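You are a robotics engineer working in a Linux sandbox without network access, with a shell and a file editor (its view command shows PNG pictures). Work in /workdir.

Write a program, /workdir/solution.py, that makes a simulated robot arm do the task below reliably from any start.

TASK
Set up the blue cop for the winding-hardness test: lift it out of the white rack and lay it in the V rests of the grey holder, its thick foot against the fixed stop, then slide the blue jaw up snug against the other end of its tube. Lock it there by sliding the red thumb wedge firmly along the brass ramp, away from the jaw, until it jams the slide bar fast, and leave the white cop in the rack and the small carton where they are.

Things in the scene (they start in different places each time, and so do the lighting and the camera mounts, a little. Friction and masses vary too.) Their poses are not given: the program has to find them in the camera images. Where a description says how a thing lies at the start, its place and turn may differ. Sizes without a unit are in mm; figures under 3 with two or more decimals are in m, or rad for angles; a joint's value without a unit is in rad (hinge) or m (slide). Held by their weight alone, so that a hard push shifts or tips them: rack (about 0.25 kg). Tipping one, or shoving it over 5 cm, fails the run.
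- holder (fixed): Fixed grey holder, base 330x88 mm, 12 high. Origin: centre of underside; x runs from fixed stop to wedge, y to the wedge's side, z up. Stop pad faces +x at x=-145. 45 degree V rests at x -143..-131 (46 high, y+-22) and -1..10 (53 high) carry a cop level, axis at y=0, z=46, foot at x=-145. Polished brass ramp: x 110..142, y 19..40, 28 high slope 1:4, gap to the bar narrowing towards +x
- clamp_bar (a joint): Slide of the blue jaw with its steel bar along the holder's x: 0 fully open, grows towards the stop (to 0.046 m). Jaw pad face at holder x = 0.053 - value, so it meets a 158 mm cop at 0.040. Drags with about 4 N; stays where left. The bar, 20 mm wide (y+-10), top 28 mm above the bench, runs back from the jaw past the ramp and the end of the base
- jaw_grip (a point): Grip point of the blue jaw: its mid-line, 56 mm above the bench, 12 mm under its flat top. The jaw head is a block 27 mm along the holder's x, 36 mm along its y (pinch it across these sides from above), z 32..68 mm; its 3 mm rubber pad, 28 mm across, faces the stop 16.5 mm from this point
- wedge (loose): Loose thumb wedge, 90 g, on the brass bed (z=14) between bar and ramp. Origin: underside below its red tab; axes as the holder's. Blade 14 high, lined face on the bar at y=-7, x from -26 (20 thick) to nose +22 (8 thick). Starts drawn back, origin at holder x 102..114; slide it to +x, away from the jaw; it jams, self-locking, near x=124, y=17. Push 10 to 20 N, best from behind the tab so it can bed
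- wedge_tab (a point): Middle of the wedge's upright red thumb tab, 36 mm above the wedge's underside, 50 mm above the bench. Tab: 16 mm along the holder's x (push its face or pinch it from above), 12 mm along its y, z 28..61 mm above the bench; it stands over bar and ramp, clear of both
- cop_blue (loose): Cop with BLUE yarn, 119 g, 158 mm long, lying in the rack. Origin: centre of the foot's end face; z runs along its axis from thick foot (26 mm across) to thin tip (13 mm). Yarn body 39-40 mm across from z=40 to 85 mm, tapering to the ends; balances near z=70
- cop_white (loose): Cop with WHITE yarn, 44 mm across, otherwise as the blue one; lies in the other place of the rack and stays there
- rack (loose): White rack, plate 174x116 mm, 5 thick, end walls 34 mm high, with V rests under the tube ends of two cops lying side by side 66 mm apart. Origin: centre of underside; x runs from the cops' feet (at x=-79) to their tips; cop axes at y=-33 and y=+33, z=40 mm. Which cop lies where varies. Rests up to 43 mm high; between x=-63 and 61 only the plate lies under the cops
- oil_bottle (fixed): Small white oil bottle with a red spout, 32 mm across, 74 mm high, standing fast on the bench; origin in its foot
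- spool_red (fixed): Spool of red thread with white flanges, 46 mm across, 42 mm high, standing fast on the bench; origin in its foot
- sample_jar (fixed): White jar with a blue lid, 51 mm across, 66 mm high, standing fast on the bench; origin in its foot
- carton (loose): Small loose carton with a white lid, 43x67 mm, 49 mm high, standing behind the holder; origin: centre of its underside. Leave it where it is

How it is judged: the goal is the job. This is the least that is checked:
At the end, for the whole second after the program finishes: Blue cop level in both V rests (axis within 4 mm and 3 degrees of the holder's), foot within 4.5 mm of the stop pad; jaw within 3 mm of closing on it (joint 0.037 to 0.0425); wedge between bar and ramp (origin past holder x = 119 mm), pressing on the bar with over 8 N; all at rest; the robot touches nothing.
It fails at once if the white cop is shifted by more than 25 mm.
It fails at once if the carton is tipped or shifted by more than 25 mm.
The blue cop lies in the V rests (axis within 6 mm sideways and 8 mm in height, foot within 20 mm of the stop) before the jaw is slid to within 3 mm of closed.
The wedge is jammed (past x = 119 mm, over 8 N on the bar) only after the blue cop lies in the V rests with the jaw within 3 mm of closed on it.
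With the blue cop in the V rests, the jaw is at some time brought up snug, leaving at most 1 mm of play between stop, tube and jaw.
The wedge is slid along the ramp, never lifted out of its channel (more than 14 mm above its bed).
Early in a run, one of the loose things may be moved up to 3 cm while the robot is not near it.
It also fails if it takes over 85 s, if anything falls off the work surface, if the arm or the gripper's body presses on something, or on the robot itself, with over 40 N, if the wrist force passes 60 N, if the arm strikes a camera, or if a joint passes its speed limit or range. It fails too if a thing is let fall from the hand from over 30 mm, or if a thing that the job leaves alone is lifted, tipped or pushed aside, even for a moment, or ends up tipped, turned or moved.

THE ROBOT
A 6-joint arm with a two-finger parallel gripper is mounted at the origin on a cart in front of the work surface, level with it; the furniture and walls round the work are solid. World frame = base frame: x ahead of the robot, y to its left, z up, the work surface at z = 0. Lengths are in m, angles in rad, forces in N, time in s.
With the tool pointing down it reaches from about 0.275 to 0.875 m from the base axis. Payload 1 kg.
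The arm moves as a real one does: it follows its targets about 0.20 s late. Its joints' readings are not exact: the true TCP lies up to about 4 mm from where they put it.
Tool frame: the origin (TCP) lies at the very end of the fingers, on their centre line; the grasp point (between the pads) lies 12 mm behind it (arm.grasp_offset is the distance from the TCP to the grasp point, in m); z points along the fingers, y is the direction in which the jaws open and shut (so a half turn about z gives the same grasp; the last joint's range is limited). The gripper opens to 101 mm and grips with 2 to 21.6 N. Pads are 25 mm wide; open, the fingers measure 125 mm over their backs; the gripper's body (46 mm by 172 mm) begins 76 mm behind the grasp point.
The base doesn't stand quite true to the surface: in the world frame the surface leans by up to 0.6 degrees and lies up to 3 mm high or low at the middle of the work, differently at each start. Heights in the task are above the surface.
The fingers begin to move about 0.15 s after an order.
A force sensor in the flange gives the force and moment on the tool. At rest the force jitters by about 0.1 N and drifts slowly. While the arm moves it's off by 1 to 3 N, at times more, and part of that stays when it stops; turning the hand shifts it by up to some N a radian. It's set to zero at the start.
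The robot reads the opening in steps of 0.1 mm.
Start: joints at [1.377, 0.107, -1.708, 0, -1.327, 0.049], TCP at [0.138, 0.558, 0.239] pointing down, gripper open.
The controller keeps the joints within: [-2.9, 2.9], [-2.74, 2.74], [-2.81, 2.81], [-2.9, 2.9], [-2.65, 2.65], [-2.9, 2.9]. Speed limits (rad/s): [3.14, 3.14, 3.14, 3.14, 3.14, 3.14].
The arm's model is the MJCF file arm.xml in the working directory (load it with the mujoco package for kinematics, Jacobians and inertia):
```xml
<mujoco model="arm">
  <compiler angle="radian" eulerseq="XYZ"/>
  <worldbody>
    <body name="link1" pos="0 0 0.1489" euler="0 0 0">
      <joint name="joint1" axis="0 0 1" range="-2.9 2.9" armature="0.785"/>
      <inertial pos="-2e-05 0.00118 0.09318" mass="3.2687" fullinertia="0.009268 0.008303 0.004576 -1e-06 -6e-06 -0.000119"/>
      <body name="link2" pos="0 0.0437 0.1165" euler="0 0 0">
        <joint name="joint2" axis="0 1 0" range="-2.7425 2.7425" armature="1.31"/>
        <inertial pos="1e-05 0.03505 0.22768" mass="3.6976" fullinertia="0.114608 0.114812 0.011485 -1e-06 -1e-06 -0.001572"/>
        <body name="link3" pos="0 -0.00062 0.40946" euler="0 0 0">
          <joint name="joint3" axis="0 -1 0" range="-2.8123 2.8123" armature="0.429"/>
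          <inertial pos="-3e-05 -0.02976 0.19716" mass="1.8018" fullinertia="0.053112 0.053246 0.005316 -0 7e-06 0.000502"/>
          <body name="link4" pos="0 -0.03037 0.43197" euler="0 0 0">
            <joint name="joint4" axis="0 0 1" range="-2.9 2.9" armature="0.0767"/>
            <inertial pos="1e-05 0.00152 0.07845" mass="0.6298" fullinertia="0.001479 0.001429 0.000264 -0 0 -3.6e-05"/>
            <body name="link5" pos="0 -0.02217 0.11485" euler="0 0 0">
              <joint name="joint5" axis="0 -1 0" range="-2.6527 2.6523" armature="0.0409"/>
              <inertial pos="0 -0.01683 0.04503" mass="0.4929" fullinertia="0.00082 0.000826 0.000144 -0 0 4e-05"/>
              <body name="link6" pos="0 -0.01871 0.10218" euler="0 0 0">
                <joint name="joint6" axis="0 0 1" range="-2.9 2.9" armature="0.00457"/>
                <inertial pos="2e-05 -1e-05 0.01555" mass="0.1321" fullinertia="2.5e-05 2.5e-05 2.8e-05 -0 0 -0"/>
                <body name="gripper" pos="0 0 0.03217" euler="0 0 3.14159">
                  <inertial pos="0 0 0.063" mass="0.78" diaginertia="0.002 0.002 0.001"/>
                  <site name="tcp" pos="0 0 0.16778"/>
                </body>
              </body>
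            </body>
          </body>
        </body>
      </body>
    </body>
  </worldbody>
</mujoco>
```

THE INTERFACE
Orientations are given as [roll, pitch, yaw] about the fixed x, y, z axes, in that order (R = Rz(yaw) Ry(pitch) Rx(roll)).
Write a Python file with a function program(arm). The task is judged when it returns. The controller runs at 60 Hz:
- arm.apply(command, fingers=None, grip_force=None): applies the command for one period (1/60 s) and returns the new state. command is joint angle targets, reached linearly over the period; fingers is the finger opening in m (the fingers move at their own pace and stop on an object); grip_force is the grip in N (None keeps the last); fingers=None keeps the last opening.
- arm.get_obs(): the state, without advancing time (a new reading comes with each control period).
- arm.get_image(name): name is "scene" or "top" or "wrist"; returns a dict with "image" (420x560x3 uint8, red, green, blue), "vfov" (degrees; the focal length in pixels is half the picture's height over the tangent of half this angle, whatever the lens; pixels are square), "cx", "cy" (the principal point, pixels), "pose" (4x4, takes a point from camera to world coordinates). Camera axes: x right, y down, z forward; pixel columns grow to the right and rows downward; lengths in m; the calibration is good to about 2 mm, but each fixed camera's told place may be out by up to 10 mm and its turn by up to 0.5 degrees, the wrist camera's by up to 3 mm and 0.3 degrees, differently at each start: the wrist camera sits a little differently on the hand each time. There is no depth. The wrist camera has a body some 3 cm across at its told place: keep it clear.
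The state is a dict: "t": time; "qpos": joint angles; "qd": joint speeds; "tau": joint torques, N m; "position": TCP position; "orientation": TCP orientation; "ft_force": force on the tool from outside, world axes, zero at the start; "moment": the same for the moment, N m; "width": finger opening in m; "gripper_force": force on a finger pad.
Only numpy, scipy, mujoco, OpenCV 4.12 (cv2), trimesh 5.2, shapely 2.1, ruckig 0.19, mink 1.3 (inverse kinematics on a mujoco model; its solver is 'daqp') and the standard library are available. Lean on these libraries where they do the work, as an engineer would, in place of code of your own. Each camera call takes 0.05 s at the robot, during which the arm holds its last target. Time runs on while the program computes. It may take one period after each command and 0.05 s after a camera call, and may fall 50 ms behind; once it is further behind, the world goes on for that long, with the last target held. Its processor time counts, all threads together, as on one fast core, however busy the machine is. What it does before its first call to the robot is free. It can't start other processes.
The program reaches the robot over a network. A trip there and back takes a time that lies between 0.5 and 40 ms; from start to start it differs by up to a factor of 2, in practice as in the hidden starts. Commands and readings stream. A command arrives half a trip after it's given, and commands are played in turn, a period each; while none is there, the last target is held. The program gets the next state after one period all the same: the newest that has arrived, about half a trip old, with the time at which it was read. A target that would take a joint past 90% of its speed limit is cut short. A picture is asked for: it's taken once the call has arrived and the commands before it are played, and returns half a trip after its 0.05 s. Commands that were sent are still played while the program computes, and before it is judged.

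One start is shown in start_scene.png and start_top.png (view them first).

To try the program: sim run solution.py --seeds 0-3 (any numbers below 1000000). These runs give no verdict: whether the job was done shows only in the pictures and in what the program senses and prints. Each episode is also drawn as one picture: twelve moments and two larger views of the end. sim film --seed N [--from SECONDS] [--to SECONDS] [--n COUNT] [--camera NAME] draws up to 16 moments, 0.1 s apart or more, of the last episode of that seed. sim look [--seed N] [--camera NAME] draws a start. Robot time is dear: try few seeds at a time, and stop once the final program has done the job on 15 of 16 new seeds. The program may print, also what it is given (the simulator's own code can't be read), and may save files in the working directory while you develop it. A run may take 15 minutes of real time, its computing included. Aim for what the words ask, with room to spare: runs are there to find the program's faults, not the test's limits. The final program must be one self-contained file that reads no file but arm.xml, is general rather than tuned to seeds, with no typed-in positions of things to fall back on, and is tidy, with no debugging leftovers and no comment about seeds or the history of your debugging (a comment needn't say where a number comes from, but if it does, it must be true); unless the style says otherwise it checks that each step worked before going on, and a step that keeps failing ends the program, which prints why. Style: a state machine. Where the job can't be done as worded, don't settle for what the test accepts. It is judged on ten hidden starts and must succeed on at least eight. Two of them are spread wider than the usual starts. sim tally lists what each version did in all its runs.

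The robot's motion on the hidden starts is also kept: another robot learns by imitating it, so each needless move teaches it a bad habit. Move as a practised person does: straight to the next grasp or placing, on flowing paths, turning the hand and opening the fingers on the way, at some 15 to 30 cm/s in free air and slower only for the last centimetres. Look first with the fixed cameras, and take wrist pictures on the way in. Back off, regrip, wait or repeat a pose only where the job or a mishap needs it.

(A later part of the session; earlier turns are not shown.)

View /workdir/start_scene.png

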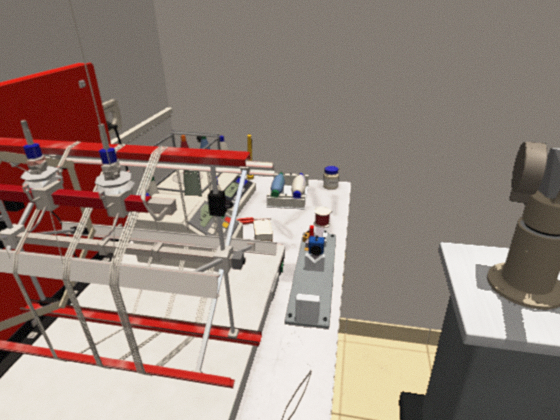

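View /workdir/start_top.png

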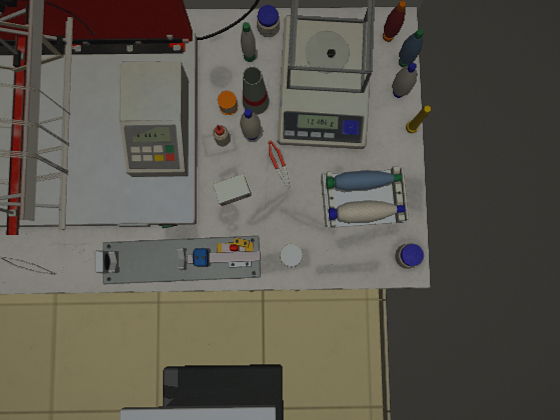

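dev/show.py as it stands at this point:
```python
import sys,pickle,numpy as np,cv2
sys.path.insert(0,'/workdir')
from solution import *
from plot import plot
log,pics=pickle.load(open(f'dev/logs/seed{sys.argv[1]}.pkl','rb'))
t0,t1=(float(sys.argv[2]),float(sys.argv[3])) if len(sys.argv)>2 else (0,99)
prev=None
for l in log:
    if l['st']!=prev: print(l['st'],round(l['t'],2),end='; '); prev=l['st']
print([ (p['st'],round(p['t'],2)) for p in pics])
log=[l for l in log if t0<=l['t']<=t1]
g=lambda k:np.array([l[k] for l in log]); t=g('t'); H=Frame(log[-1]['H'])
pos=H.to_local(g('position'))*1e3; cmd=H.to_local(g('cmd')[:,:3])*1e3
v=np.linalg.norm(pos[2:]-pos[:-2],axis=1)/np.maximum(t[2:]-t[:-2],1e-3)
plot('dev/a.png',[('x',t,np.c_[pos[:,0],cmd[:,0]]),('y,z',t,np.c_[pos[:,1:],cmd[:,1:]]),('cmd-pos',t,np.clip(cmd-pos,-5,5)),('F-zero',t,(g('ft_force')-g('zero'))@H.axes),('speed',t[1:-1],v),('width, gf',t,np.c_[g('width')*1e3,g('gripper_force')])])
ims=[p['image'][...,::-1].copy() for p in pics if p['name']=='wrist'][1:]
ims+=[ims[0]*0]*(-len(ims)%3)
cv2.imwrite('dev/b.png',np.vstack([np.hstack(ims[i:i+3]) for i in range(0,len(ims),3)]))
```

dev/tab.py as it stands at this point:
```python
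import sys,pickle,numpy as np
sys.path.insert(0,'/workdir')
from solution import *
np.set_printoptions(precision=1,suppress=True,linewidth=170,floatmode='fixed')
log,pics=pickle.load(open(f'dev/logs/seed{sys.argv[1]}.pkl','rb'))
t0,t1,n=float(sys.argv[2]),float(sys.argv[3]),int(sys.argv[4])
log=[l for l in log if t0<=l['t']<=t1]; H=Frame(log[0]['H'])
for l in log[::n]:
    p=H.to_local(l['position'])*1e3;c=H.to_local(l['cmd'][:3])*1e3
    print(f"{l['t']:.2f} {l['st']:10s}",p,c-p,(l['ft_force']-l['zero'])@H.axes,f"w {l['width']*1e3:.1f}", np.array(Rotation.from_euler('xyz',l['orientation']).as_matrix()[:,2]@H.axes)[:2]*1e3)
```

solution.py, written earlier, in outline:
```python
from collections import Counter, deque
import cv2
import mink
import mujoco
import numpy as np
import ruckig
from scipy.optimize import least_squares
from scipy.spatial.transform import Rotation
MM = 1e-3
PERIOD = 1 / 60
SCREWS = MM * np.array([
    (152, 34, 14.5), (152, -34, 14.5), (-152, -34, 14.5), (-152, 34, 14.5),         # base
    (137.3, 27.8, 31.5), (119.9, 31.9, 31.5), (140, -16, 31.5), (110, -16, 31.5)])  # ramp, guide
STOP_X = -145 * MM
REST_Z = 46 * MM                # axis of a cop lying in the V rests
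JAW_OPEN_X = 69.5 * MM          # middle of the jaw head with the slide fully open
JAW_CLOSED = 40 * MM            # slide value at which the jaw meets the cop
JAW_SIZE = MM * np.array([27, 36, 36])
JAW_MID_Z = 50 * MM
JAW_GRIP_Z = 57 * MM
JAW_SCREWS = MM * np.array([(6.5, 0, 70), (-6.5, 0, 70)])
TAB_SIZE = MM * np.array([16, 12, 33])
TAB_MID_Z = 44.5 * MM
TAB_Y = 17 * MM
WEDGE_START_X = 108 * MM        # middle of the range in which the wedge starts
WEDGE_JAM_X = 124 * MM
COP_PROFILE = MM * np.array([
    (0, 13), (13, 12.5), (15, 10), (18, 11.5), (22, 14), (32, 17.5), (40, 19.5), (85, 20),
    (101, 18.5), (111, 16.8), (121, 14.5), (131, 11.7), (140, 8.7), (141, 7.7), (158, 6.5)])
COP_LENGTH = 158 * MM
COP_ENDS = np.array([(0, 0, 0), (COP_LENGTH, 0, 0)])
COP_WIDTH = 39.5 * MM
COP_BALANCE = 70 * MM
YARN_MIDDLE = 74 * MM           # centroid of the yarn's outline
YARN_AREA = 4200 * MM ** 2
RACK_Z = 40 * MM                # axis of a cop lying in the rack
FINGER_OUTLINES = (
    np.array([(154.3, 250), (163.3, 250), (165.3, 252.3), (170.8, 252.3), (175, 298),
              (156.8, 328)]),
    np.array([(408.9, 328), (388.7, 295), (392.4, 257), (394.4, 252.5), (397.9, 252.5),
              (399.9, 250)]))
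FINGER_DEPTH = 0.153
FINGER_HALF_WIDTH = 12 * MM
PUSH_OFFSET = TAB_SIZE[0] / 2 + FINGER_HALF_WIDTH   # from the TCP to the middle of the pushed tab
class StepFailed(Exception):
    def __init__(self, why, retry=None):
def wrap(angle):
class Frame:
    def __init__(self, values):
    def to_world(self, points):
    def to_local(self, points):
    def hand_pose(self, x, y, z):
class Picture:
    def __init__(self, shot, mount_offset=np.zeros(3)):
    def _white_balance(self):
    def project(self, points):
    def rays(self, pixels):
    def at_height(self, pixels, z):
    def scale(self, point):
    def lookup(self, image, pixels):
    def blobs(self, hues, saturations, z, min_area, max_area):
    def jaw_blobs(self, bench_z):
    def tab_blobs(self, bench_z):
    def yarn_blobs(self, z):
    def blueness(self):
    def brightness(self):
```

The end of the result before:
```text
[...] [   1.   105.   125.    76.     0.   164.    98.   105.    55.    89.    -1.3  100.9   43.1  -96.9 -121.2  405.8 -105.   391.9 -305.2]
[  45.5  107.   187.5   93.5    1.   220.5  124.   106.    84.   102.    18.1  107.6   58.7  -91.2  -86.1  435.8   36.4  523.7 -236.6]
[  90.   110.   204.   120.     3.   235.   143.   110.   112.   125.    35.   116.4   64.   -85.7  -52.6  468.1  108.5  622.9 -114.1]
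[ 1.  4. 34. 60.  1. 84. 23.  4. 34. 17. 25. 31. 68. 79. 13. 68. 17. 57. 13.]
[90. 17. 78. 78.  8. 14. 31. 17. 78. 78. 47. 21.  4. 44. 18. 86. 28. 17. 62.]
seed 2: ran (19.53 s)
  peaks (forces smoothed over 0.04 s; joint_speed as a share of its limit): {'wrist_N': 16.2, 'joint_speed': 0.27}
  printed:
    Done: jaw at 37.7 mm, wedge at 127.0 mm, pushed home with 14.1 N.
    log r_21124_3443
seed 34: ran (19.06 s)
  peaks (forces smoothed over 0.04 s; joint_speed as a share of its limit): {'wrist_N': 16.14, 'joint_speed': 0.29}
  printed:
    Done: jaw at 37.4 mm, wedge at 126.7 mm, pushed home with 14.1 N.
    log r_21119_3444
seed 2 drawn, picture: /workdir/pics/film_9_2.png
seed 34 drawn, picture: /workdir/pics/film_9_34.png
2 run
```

```bash
cd /workdir; cat > dev/an.py <<'E'
import sys,pickle,numpy as np
sys.path.insert(0,'/workdir')
from solution import *
np.set_printoptions(precision=1,suppress=True,linewidth=190,floatmode='fixed')
for s in sys.argv[1:]:
    log,pics=pickle.load(open(f'dev/logs/seed{s}.pkl','rb')); print('== seed',s,pics[-1]['off']*1e3)
    H=None
    for c in pics[2:]:
        p=Picture(c,c['off']); st=c['st']
        if st=='survey': H=H0=fit_holder(p,find_holder(p),ROUGH_SLACK,6)
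        elif st=='reach_cop':
            k=fit_cop(p,find_cop(p,c['cop'][2],c['cop'][5])); print('  cop z-40 over holder plane',round(H.to_local(k.to_world((.08,0,0)))[2]*1e3-40,1),'corr',(k.values-c['cop'])*1e3); continue
        elif st=='seat_cop':
            seat=Frame([*H.to_world((STOP_X,0,REST_Z)),*H.values[3:]]); k=fit_cop(p,seat); print('  seat',((seat.to_local(k.to_world(COP_ENDS))-COP_ENDS)*1e3).ravel()); continue
        else: H=fit_holder(p,H,FINE_SLACK,3) or H
        print(f'  {st:10s}',H0.to_local(H.to_world((.12,0,.03)))*1e3-(120,0,30),H.values[2:]*1e3,'jaw %.1f'%(measure_jaw(p,H)*1e3),'tab',measure_tab(p,H)[:2]*1e3)
    def tr(st): return np.array([H0.to_local(l['position'])*1e3 for l in log if l['st']==st and l['width']<.0395]),np.array([(l['ft_force']-l['zero'])@H0.axes for l in log if l['st']==st and l['width']<.0395])
    P,F=tr('seat_cop'); print('  seat tcp',P[F[:,0].argmax()],'Fmax',F.max(0),'Fmin',F.min(0))
    P,F=tr('close_jaw'); print('  jaw tcp %.1f -> %.1f travel %.1f'%(P[0,0],P[F[:,0].argmax(),0],P[0,0]-P[F[:,0].argmax(),0]),'Fmax',F.max(0),'Fmin',F.min(0))
    P,F=tr('jam_wedge'); i=np.argmax(F[:,0]<-3); print('  wedge tcp at 3N %.1f max %.1f'%(P[i,0],P[:,0].max()),'Fmax',F.max(0),'Fmin',F.min(0))
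E
python3 dev/an.py 1 2 34; python3 dev/show.py 34
```

View /workdir/dev/a.png

View /workdir/dev/b.png

View /workdir/pics/film_9_34.png

```text
== seed 1 [ 2.3 -1.5 -0.1]
  survey     [ 0.0 -0.0  0.0] [    3.9    -1.7    -3.1 -1495.9] jaw 9.9 tab [107.9  17.9]
  cop z-40 over holder plane -2.9 corr [-1.0  3.3 -3.7  0.0  0.0 -1.6]
survey 0.13; reach_cop 2.99; grasp_cop 4.56; carry_cop 5.86; seat_cop 8.86; grip_jaw 10.21; close_jaw 12.19; reach_wedge 13.89; jam_wedge 14.94; inspect 16.76; [('look', 0.06), ('look', 0.12), ('survey', 2.91), ('reach_cop', 4.39), ('seat_cop', 10.19), ('grip_jaw', 11.39), ('close_jaw', 13.88), ('inspect', 17.76)]
Traceback (most recent call last):
  File "/workdir/dev/an.py", line 12, in <module>
    k=fit_cop(p,find_cop(p,c['cop'][2],c['cop'][5])); print('  cop z-40 over holder plane',round(H.to_local(k.to_world((.08,0,0)))[2]*1e3-40,1),'corr',(k.values-c['cop'])*1e3); continue
                                                                                                            ^^^^^^^^^^
AttributeError: 'NoneType' object has no attribute 'to_world'
```

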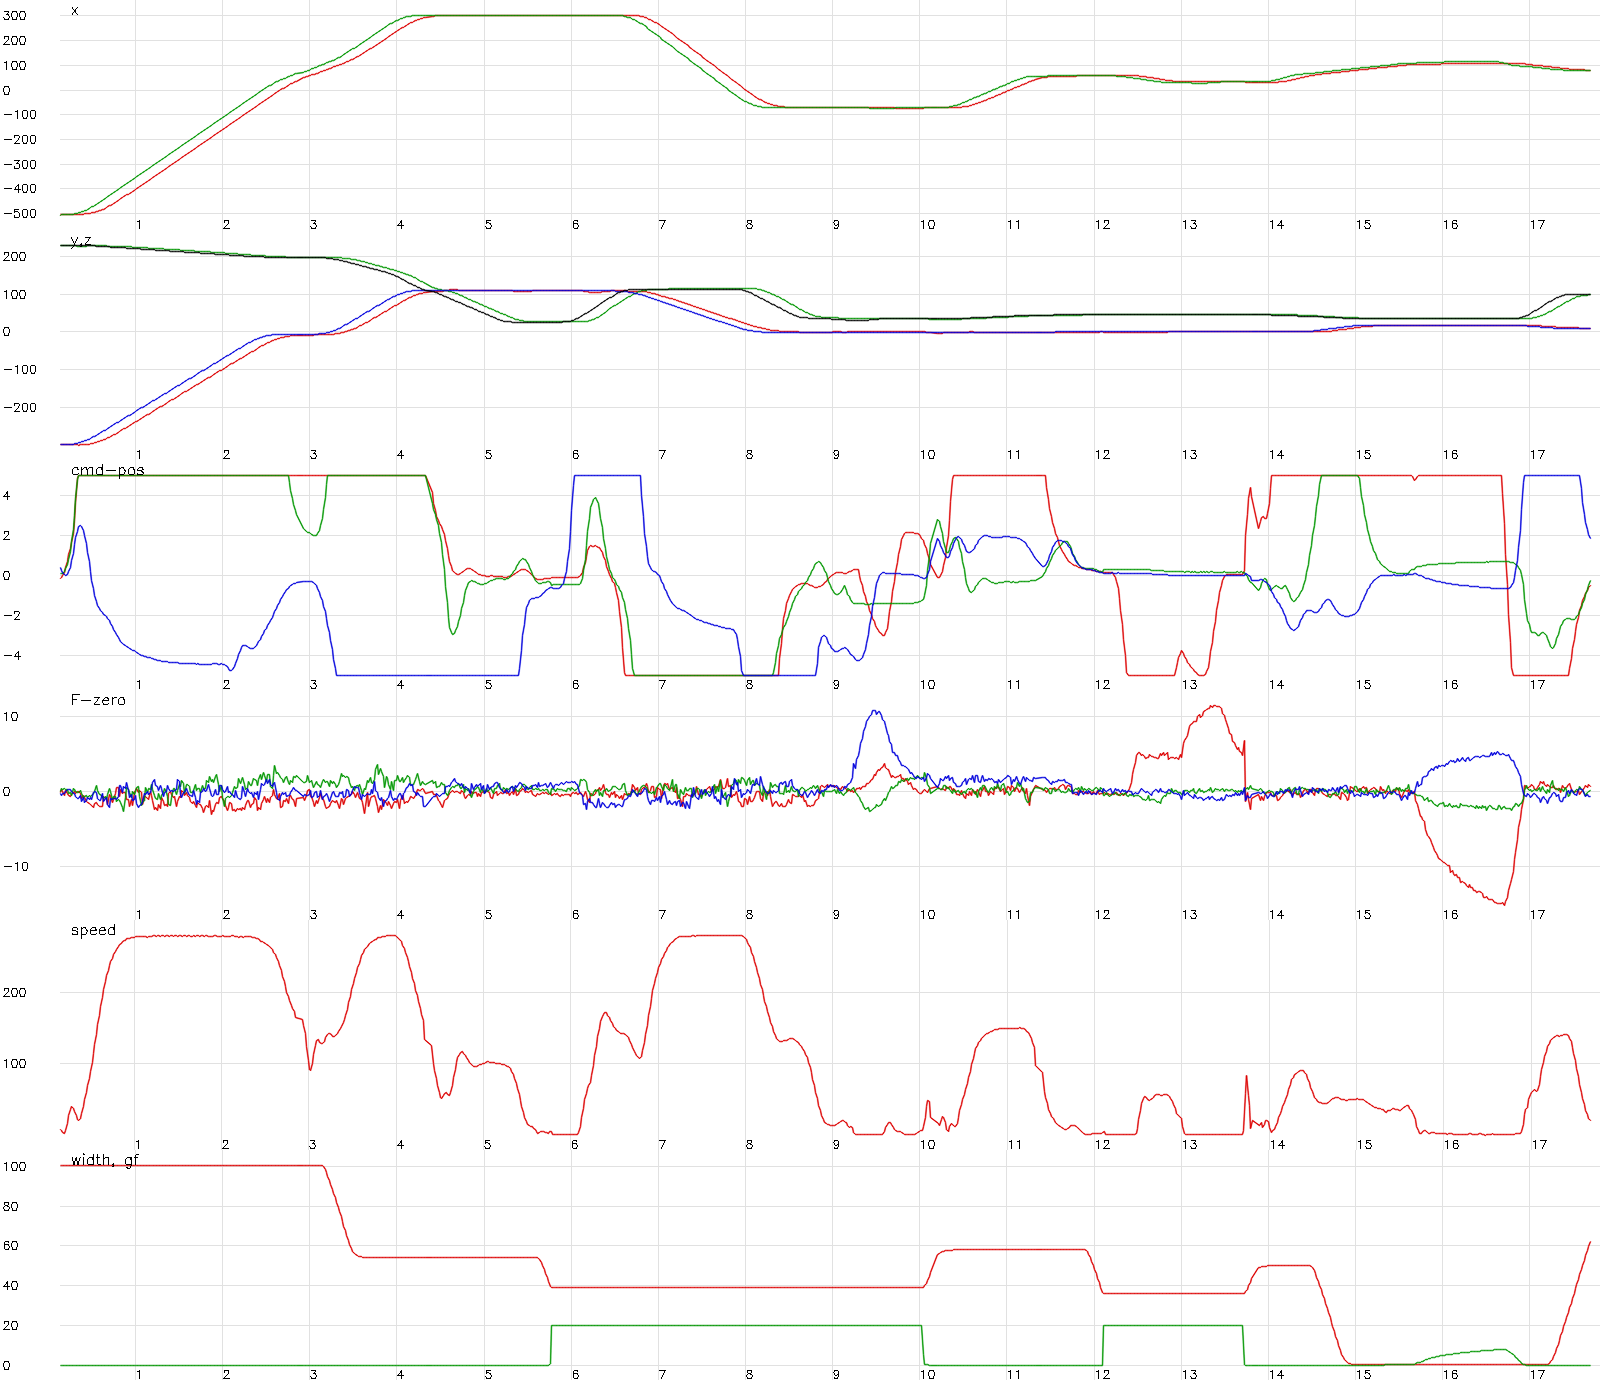

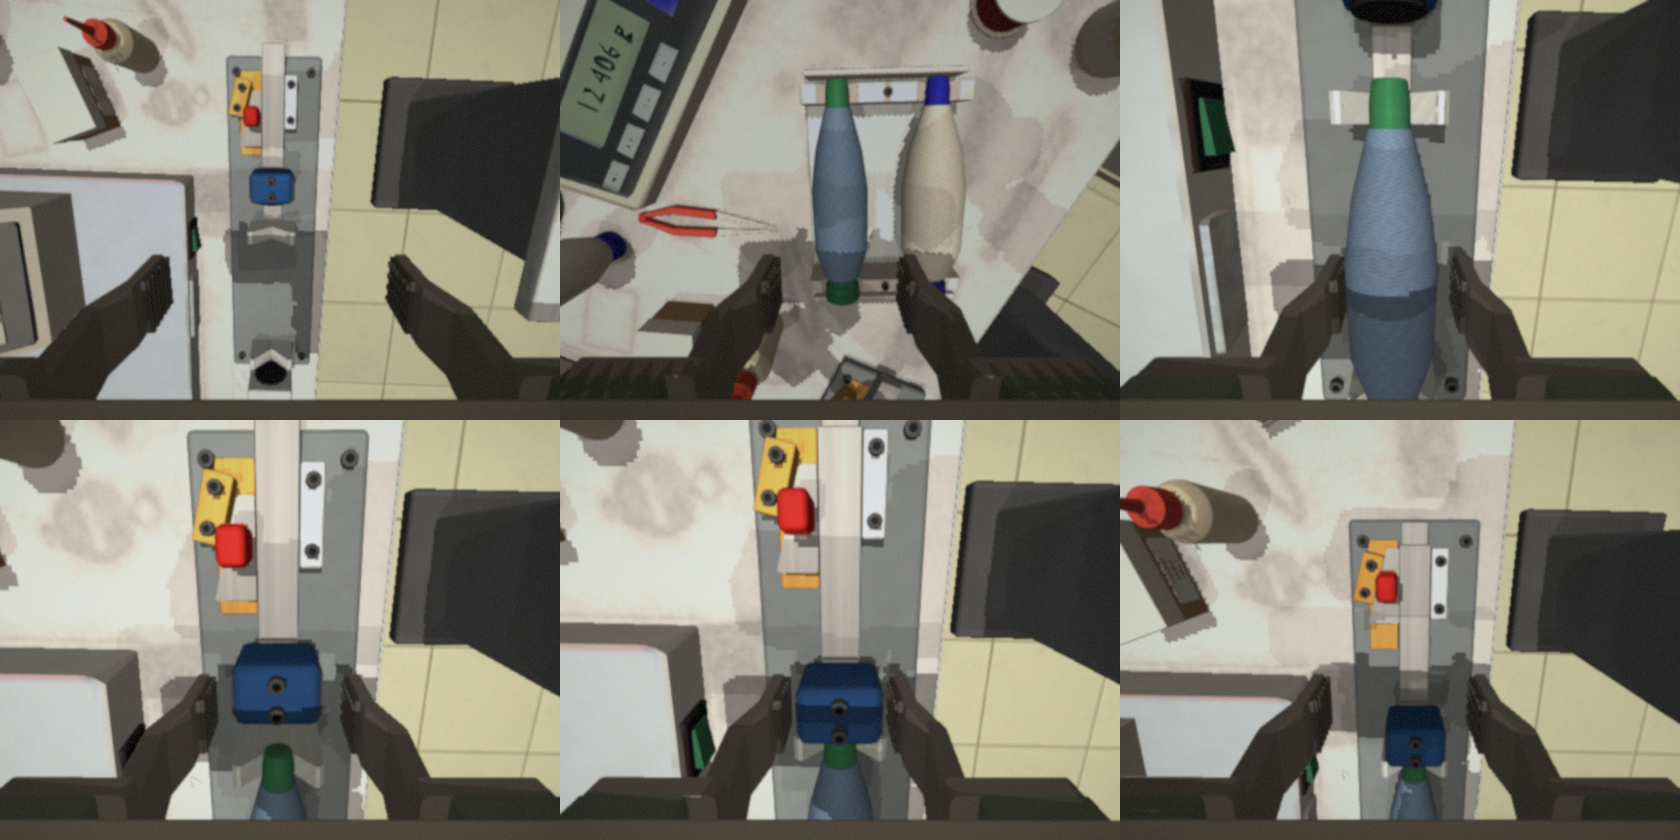

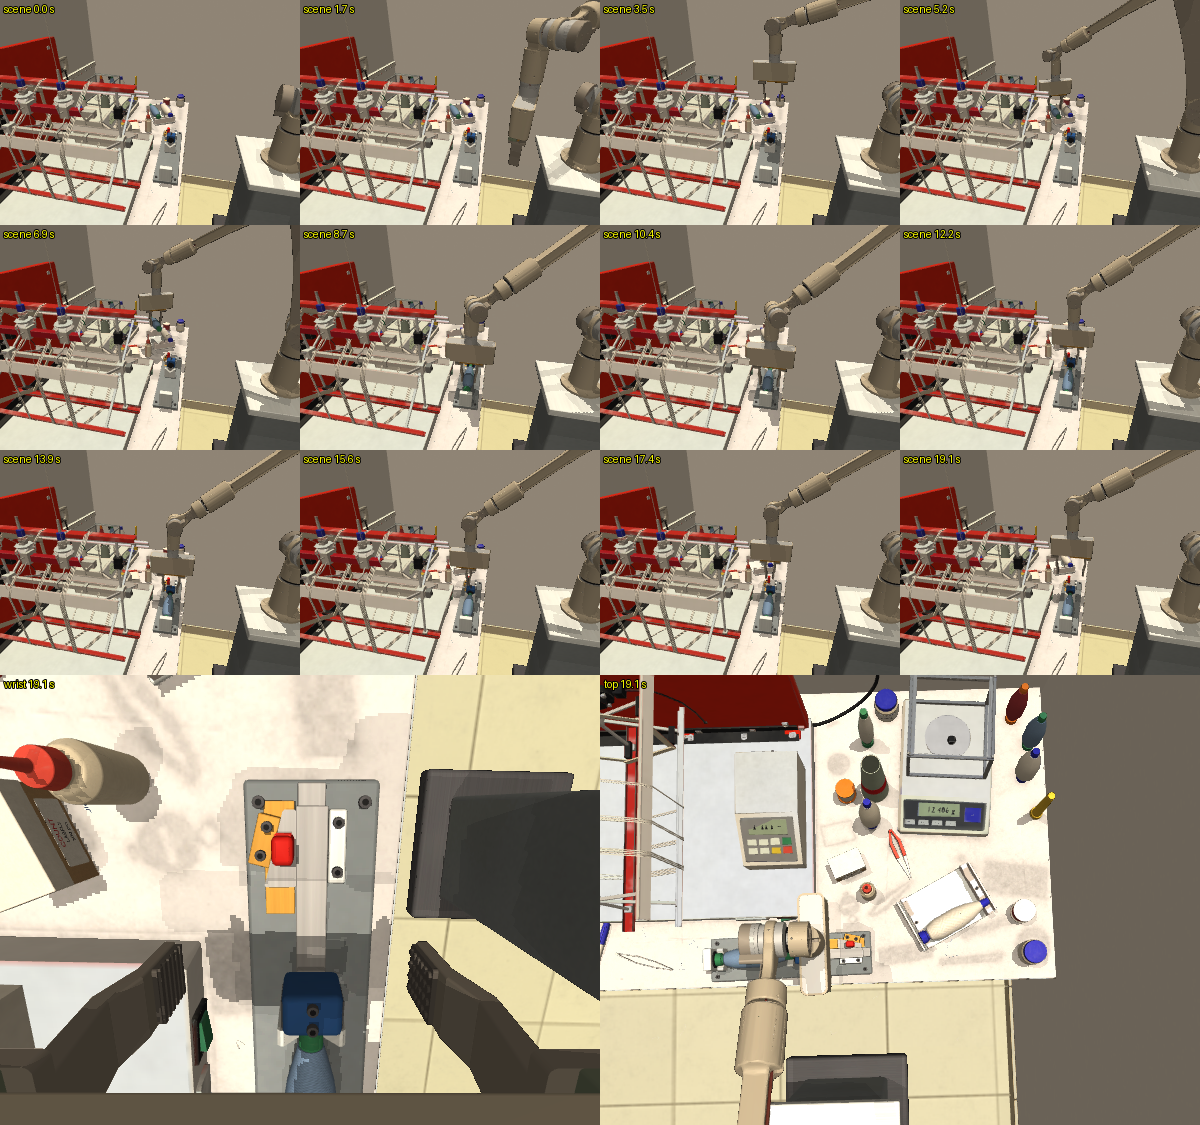

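```bash
cd /workdir; sed -i "s/k=fit_cop(p,find_cop(p,c\['cop'\]\[2\],c\['cop'\]\[5\]))/k=fit_cop(p,find_cop(p,c['cop'][2],-1.57))/" dev/an.py; python3 dev/an.py 1 2 34; python3 dev/tab.py 34 8.8 10.4 4;  python3 dev/tab.py 34 12.8 14.1 4; python3 - <<'E'
import pickle,cv2,numpy as np
ims=[]
for s in(1,2,34):
    pics=pickle.load(open(f'/workdir/dev/logs/seed{s}.pkl','rb'))[1]
    ims.append(np.vstack([cv2.resize(pics[k]['image'][r:r+130,220:340,::-1],None,fx=5,fy=5,interpolation=cv2.INTER_CUBIC) for k,r in((-2,230),(-1,260))]))
cv2.imwrite('/workdir/dev/a.png',np.uint8((np.hstack(ims)/255)**.6*255))
E
```

View /workdir/dev/a.png

```text
== seed 1 [ 2.3 -1.5 -0.1]
  survey     [ 0.0 -0.0  0.0] [    3.9    -1.7    -3.1 -1495.9] jaw 9.9 tab [107.9  17.9]
  cop z-40 over holder plane -2.9 corr [-1.0  3.3 -3.7  0.0  0.0 -1.6]
  cop z-40 over holder plane -1.3 corr [  -19.3   135.0     1.6     0.0     0.0 -3142.3]
  seat [-0.1  0.8 -1.5 -0.1  0.8 -1.5]
  grip_jaw   [-0.1  0.1  0.9] [    4.8    -2.0    -2.9 -1496.9] jaw 9.1 tab [107.9  17.4]
  close_jaw  [-0.3  0.4  2.3] [    6.1    -2.1    -3.1 -1496.8] jaw 37.6 tab [107.3  16.9]
  inspect    [-0.3 -0.2  2.0] [    5.9    -2.3    -3.2 -1497.6] jaw 37.3 tab [126.7  16.9]
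  seat tcp [-75.1   0.1  35.1] Fmax [4.8 2.7 4.9] Fmin [-1.1 -1.3  0.2]
  jaw tcp 62.5 -> 32.6 travel 29.9 Fmax [10.1  0.6  5.9] Fmin [-0.2 -3.1  0.4]
  wedge tcp at 3N 67.6 max 105.5 Fmax [0.1 1.0 6.7] Fmin [-15.2  -2.1  -3.2]
== seed 2 [-0.2 -2.4 -0.8]
  survey     [-0.0 -0.0 -0.0] [   -1.8    -1.4    -8.8 -1639.5] jaw 19.9 tab [111.4  17.4]
  cop z-40 over holder plane -0.9 corr [-0.3  3.6  1.3  0.0  0.0  2.8]
  seat [-1.6  0.2  3.1 -1.6  0.9  3.1]
  grip_jaw   [-1.2  0.9  3.9] [    2.1    -1.3    -9.3 -1638.7] jaw 18.3 tab [111.9  16.8]
  close_jaw  [-1.5  1.0  4.2] [    2.3    -1.5    -9.0 -1638.0] jaw 38.6 tab [111.3  16.8]
  inspect    [-1.7  0.3  4.9] [    3.0    -1.5    -9.0 -1638.2] jaw 37.7 tab [127.0  16.5]
  seat tcp [-76.7   0.1  39.2] Fmax [ 7.2  1.4 10.6] Fmin [-1.1 -4.3 -0.4]
  jaw tcp 51.9 -> 31.8 travel 20.1 Fmax [11.0 -0.4  1.2] Fmin [-0.1 -3.1 -1.0]
  wedge tcp at 3N 103.1 max 104.2 Fmax [0.8 0.9 4.9] Fmin [-15.1  -1.3  -0.3]
== seed 34 [ 1.3 -2.0 -0.1]
  survey     [0.0 0.0 0.0] [    0.3     0.2    -3.0 -1543.5] jaw 15.2 tab [112.2  17.2]
  cop z-40 over holder plane -0.8 corr [-1.7 -0.6  0.2  0.0  0.0  0.3]
  seat [ 1.5  1.6 -0.7  1.5  1.7 -0.7]
  grip_jaw   [-0.4  0.9  1.4] [    1.7    -0.1    -2.8 -1544.1] jaw 14.2 tab [112.6  17.0]
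  close_jaw  [-0.2  0.9  1.7] [    2.0    -0.2    -2.8 -1543.6] jaw 38.1 tab [111.6  17.1]
  inspect    [-0.3  0.3  2.0] [    2.3    -0.4    -2.9 -1544.2] jaw 37.4 tab [126.7  16.6]
  seat tcp [-71.3   1.4  36.2] Fmax [ 3.7  2.2 10.8] Fmin [-0.3 -2.6 -0.2]
  jaw tcp 56.7 -> 32.7 travel 24.0 Fmax [11.5  0.5  0.6] Fmin [-1.3 -1.6 -1.2]
  wedge tcp at 3N 104.3 max 105.5 Fmax [0.7 0.9 5.3] Fmin [-15.1  -2.6  -1.1]
8.81 carry_cop  [-70.4  -0.6  43.8] [-0.6  0.6 -5.3] [-1.2  0.4 -0.2] w 38.8 [-2.4 -2.4]
8.88 seat_cop   [-70.5  -0.5  41.0] [-0.5  0.5 -3.1] [ 0.8 -0.0  0.1] w 38.8 [-2.5 -2.2]
8.94 seat_cop   [-70.8   0.1  40.0] [-0.2 -0.1 -3.3] [ 0.9 -0.0  0.8] w 38.8 [-2.9 -0.5]
9.01 seat_cop   [-71.0   0.8  39.5] [ 0.0 -0.8 -3.7] [0.7 0.1 0.8] w 38.8 [-3.4  1.3]
9.07 seat_cop   [-71.1   0.9  38.5] [ 0.1 -0.9 -3.8] [ 0.4 -0.2  0.2] w 38.8 [-3.5  1.6]
9.14 seat_cop   [-71.1   0.5  37.3] [ 0.1 -0.5 -3.6] [ 0.6 -0.3  0.7] w 38.8 [-3.3  0.9]
9.21 seat_cop   [-71.2   1.2  36.6] [ 0.2 -1.2 -4.0] [0.1 0.1 1.2] w 38.8 [-3.5  2.5]
9.28 seat_cop   [-71.3   1.4  36.3] [ 0.3 -1.4 -4.3] [ 0.4 -0.3  4.3] w 38.8 [-3.4  2.3]
9.34 seat_cop   [-71.3   1.4  36.3] [-0.5 -1.4 -4.1] [ 0.7 -1.6  7.1] w 38.8 [-3.0  1.6]
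9.41 seat_cop   [-71.3   1.5  36.2] [-1.5 -1.5 -3.0] [ 1.1 -2.1  9.7] w 38.8 [-2.6  1.1]
9.47 seat_cop   [-71.3   1.4  36.2] [-2.4 -1.4 -1.1] [ 2.2 -2.1 10.7] w 38.8 [-1.7  0.9]
9.54 seat_cop   [-71.3   1.4  36.2] [-2.9 -1.4 -0.0] [ 2.9 -1.9 10.6] w 38.8 [-0.6  1.2]
9.61 seat_cop   [-71.5   1.4  36.2] [-2.9 -1.4  0.1] [ 3.3 -1.2  8.8] w 38.8 [-0.1  1.8]
9.68 seat_cop   [-72.6   1.4  36.2] [-1.3 -1.4  0.1] [1.8 0.7 6.3] w 38.8 [-1.4  2.8]
9.74 seat_cop   [-73.1   1.4  36.2] [ 0.6 -1.4  0.1] [2.0 0.8 4.7] w 38.8 [-2.0  3.3]
9.81 seat_cop   [-73.4   1.4  36.3] [ 2.0 -1.4  0.0] [1.7 1.4 3.5] w 38.8 [-2.7  3.4]
9.88 seat_cop   [-73.5   1.4  36.3] [ 2.1 -1.4  0.0] [1.0 1.5 3.0] w 38.8 [-3.5  3.5]
9.94 seat_cop   [-73.4   1.4  36.3] [ 2.1 -1.4 -0.0] [0.5 1.6 1.9] w 38.8 [-4.6  3.4]
10.01 seat_cop   [-73.3   1.3  36.4] [ 1.9 -1.3 -0.1] [-0.3  1.8  1.7] w 38.8 [-4.9  3.0]
10.07 seat_cop   [-72.7   0.5  36.4] [ 1.3 -0.5 -0.1] [0.0 1.8 1.9] w 41.1 [-3.9  0.6]
10.21 grip_jaw   [-71.2  -2.8  34.5] [-0.1  2.8  1.8] [0.7 0.4 0.6] w 55.5 [-2.0 -6.4]
10.28 grip_jaw   [-71.4  -1.7  35.2] [0.5 1.7 1.1] [0.3 0.8 1.5] w 57.3 [-2.5 -3.7]
10.34 grip_jaw   [-71.3  -1.3  35.5] [2.7 1.3 1.0] [0.7 0.3 1.5] w 57.9 [-2.7 -2.5]
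12.81 close_jaw  [41.4 -0.2 45.5] [-9.6  0.2  0.0] [ 4.8 -0.5 -0.1] w 36.0 [-1.1 -0.7]
12.88 close_jaw  [37.7 -0.2 45.5] [-6.7  0.2 -0.0] [ 4.5 -0.3  0.2] w 36.0 [-1.6 -0.5]
12.94 close_jaw  [34.9 -0.2 45.5] [-4.6  0.2 -0.0] [ 4.6  0.2 -0.3] w 36.0 [-1.8 -0.4]
13.01 close_jaw  [33.3 -0.2 45.5] [-3.8  0.2 -0.0] [ 4.5 -0.4 -1.0] w 36.0 [-1.6 -0.3]
13.07 close_jaw  [33.2 -0.1 45.5] [-4.4  0.1 -0.0] [ 7.5  0.2 -0.1] w 36.0 [ 0.3 -0.3]
13.14 close_jaw  [33.2 -0.1 45.5] [-4.7  0.1 -0.0] [ 9.3  0.4 -0.9] w 36.0 [ 2.0 -0.2]
13.21 close_jaw  [33.1 -0.1 45.5] [-5.0  0.1 -0.0] [10.3  0.5 -0.8] w 36.0 [ 3.4 -0.3]
13.28 close_jaw  [33.1 -0.1 45.5] [-5.0  0.1 -0.0] [10.8  0.0 -0.9] w 36.0 [ 4.4 -0.4]
13.34 close_jaw  [33.1 -0.1 45.5] [-3.8  0.1 -0.0] [11.4  0.5 -0.8] w 36.0 [ 5.1 -0.4]
13.41 close_jaw  [33.1 -0.1 45.5] [-1.8  0.1 -0.0] [11.3  0.3 -1.1] w 36.0 [ 5.1 -0.3]
13.47 close_jaw  [33.1 -0.1 45.5] [-0.3  0.1 -0.0] [10.4  0.4 -1.1] w 36.0 [ 4.6 -0.3]
13.54 close_jaw  [33.1 -0.1 45.5] [ 0.0  0.1 -0.0] [ 8.4  0.2 -0.7] w 36.0 [ 3.0 -0.3]
13.61 close_jaw  [33.1 -0.1 45.5] [ 0.0  0.1 -0.0] [ 6.5  0.0 -0.5] w 36.0 [ 1.3 -0.3]
13.68 close_jaw  [33.1 -0.1 45.5] [ 0.0  0.1 -0.0] [ 5.4  0.0 -0.6] w 36.0 [ 0.2 -0.3]
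13.74 close_jaw  [31.2 -0.0 45.4] [2.0 0.0 0.1] [-1.3  0.3 -1.1] w 37.0 [-6.8  0.5]
13.81 close_jaw  [29.2  0.4 45.8] [ 3.9 -0.4 -0.3] [-0.9  0.5 -0.4] w 43.7 [-8.5  1.6]
13.94 reach_wedge [30.5  0.2 45.7] [ 2.9 -0.2 -0.3] [-1.1 -0.1 -0.0] w 49.6 [-6.2  1.1]
14.01 reach_wedge [31.6  0.7 45.8] [ 3.6 -0.7 -0.5] [-0.1  0.2 -0.6] w 49.9 [-4.6  1.8]
14.07 reach_wedge [31.8  0.5 46.0] [ 7.6 -0.5 -1.1] [-0.4 -0.7 -0.6] w 50.0 [-4.6  1.6]
```

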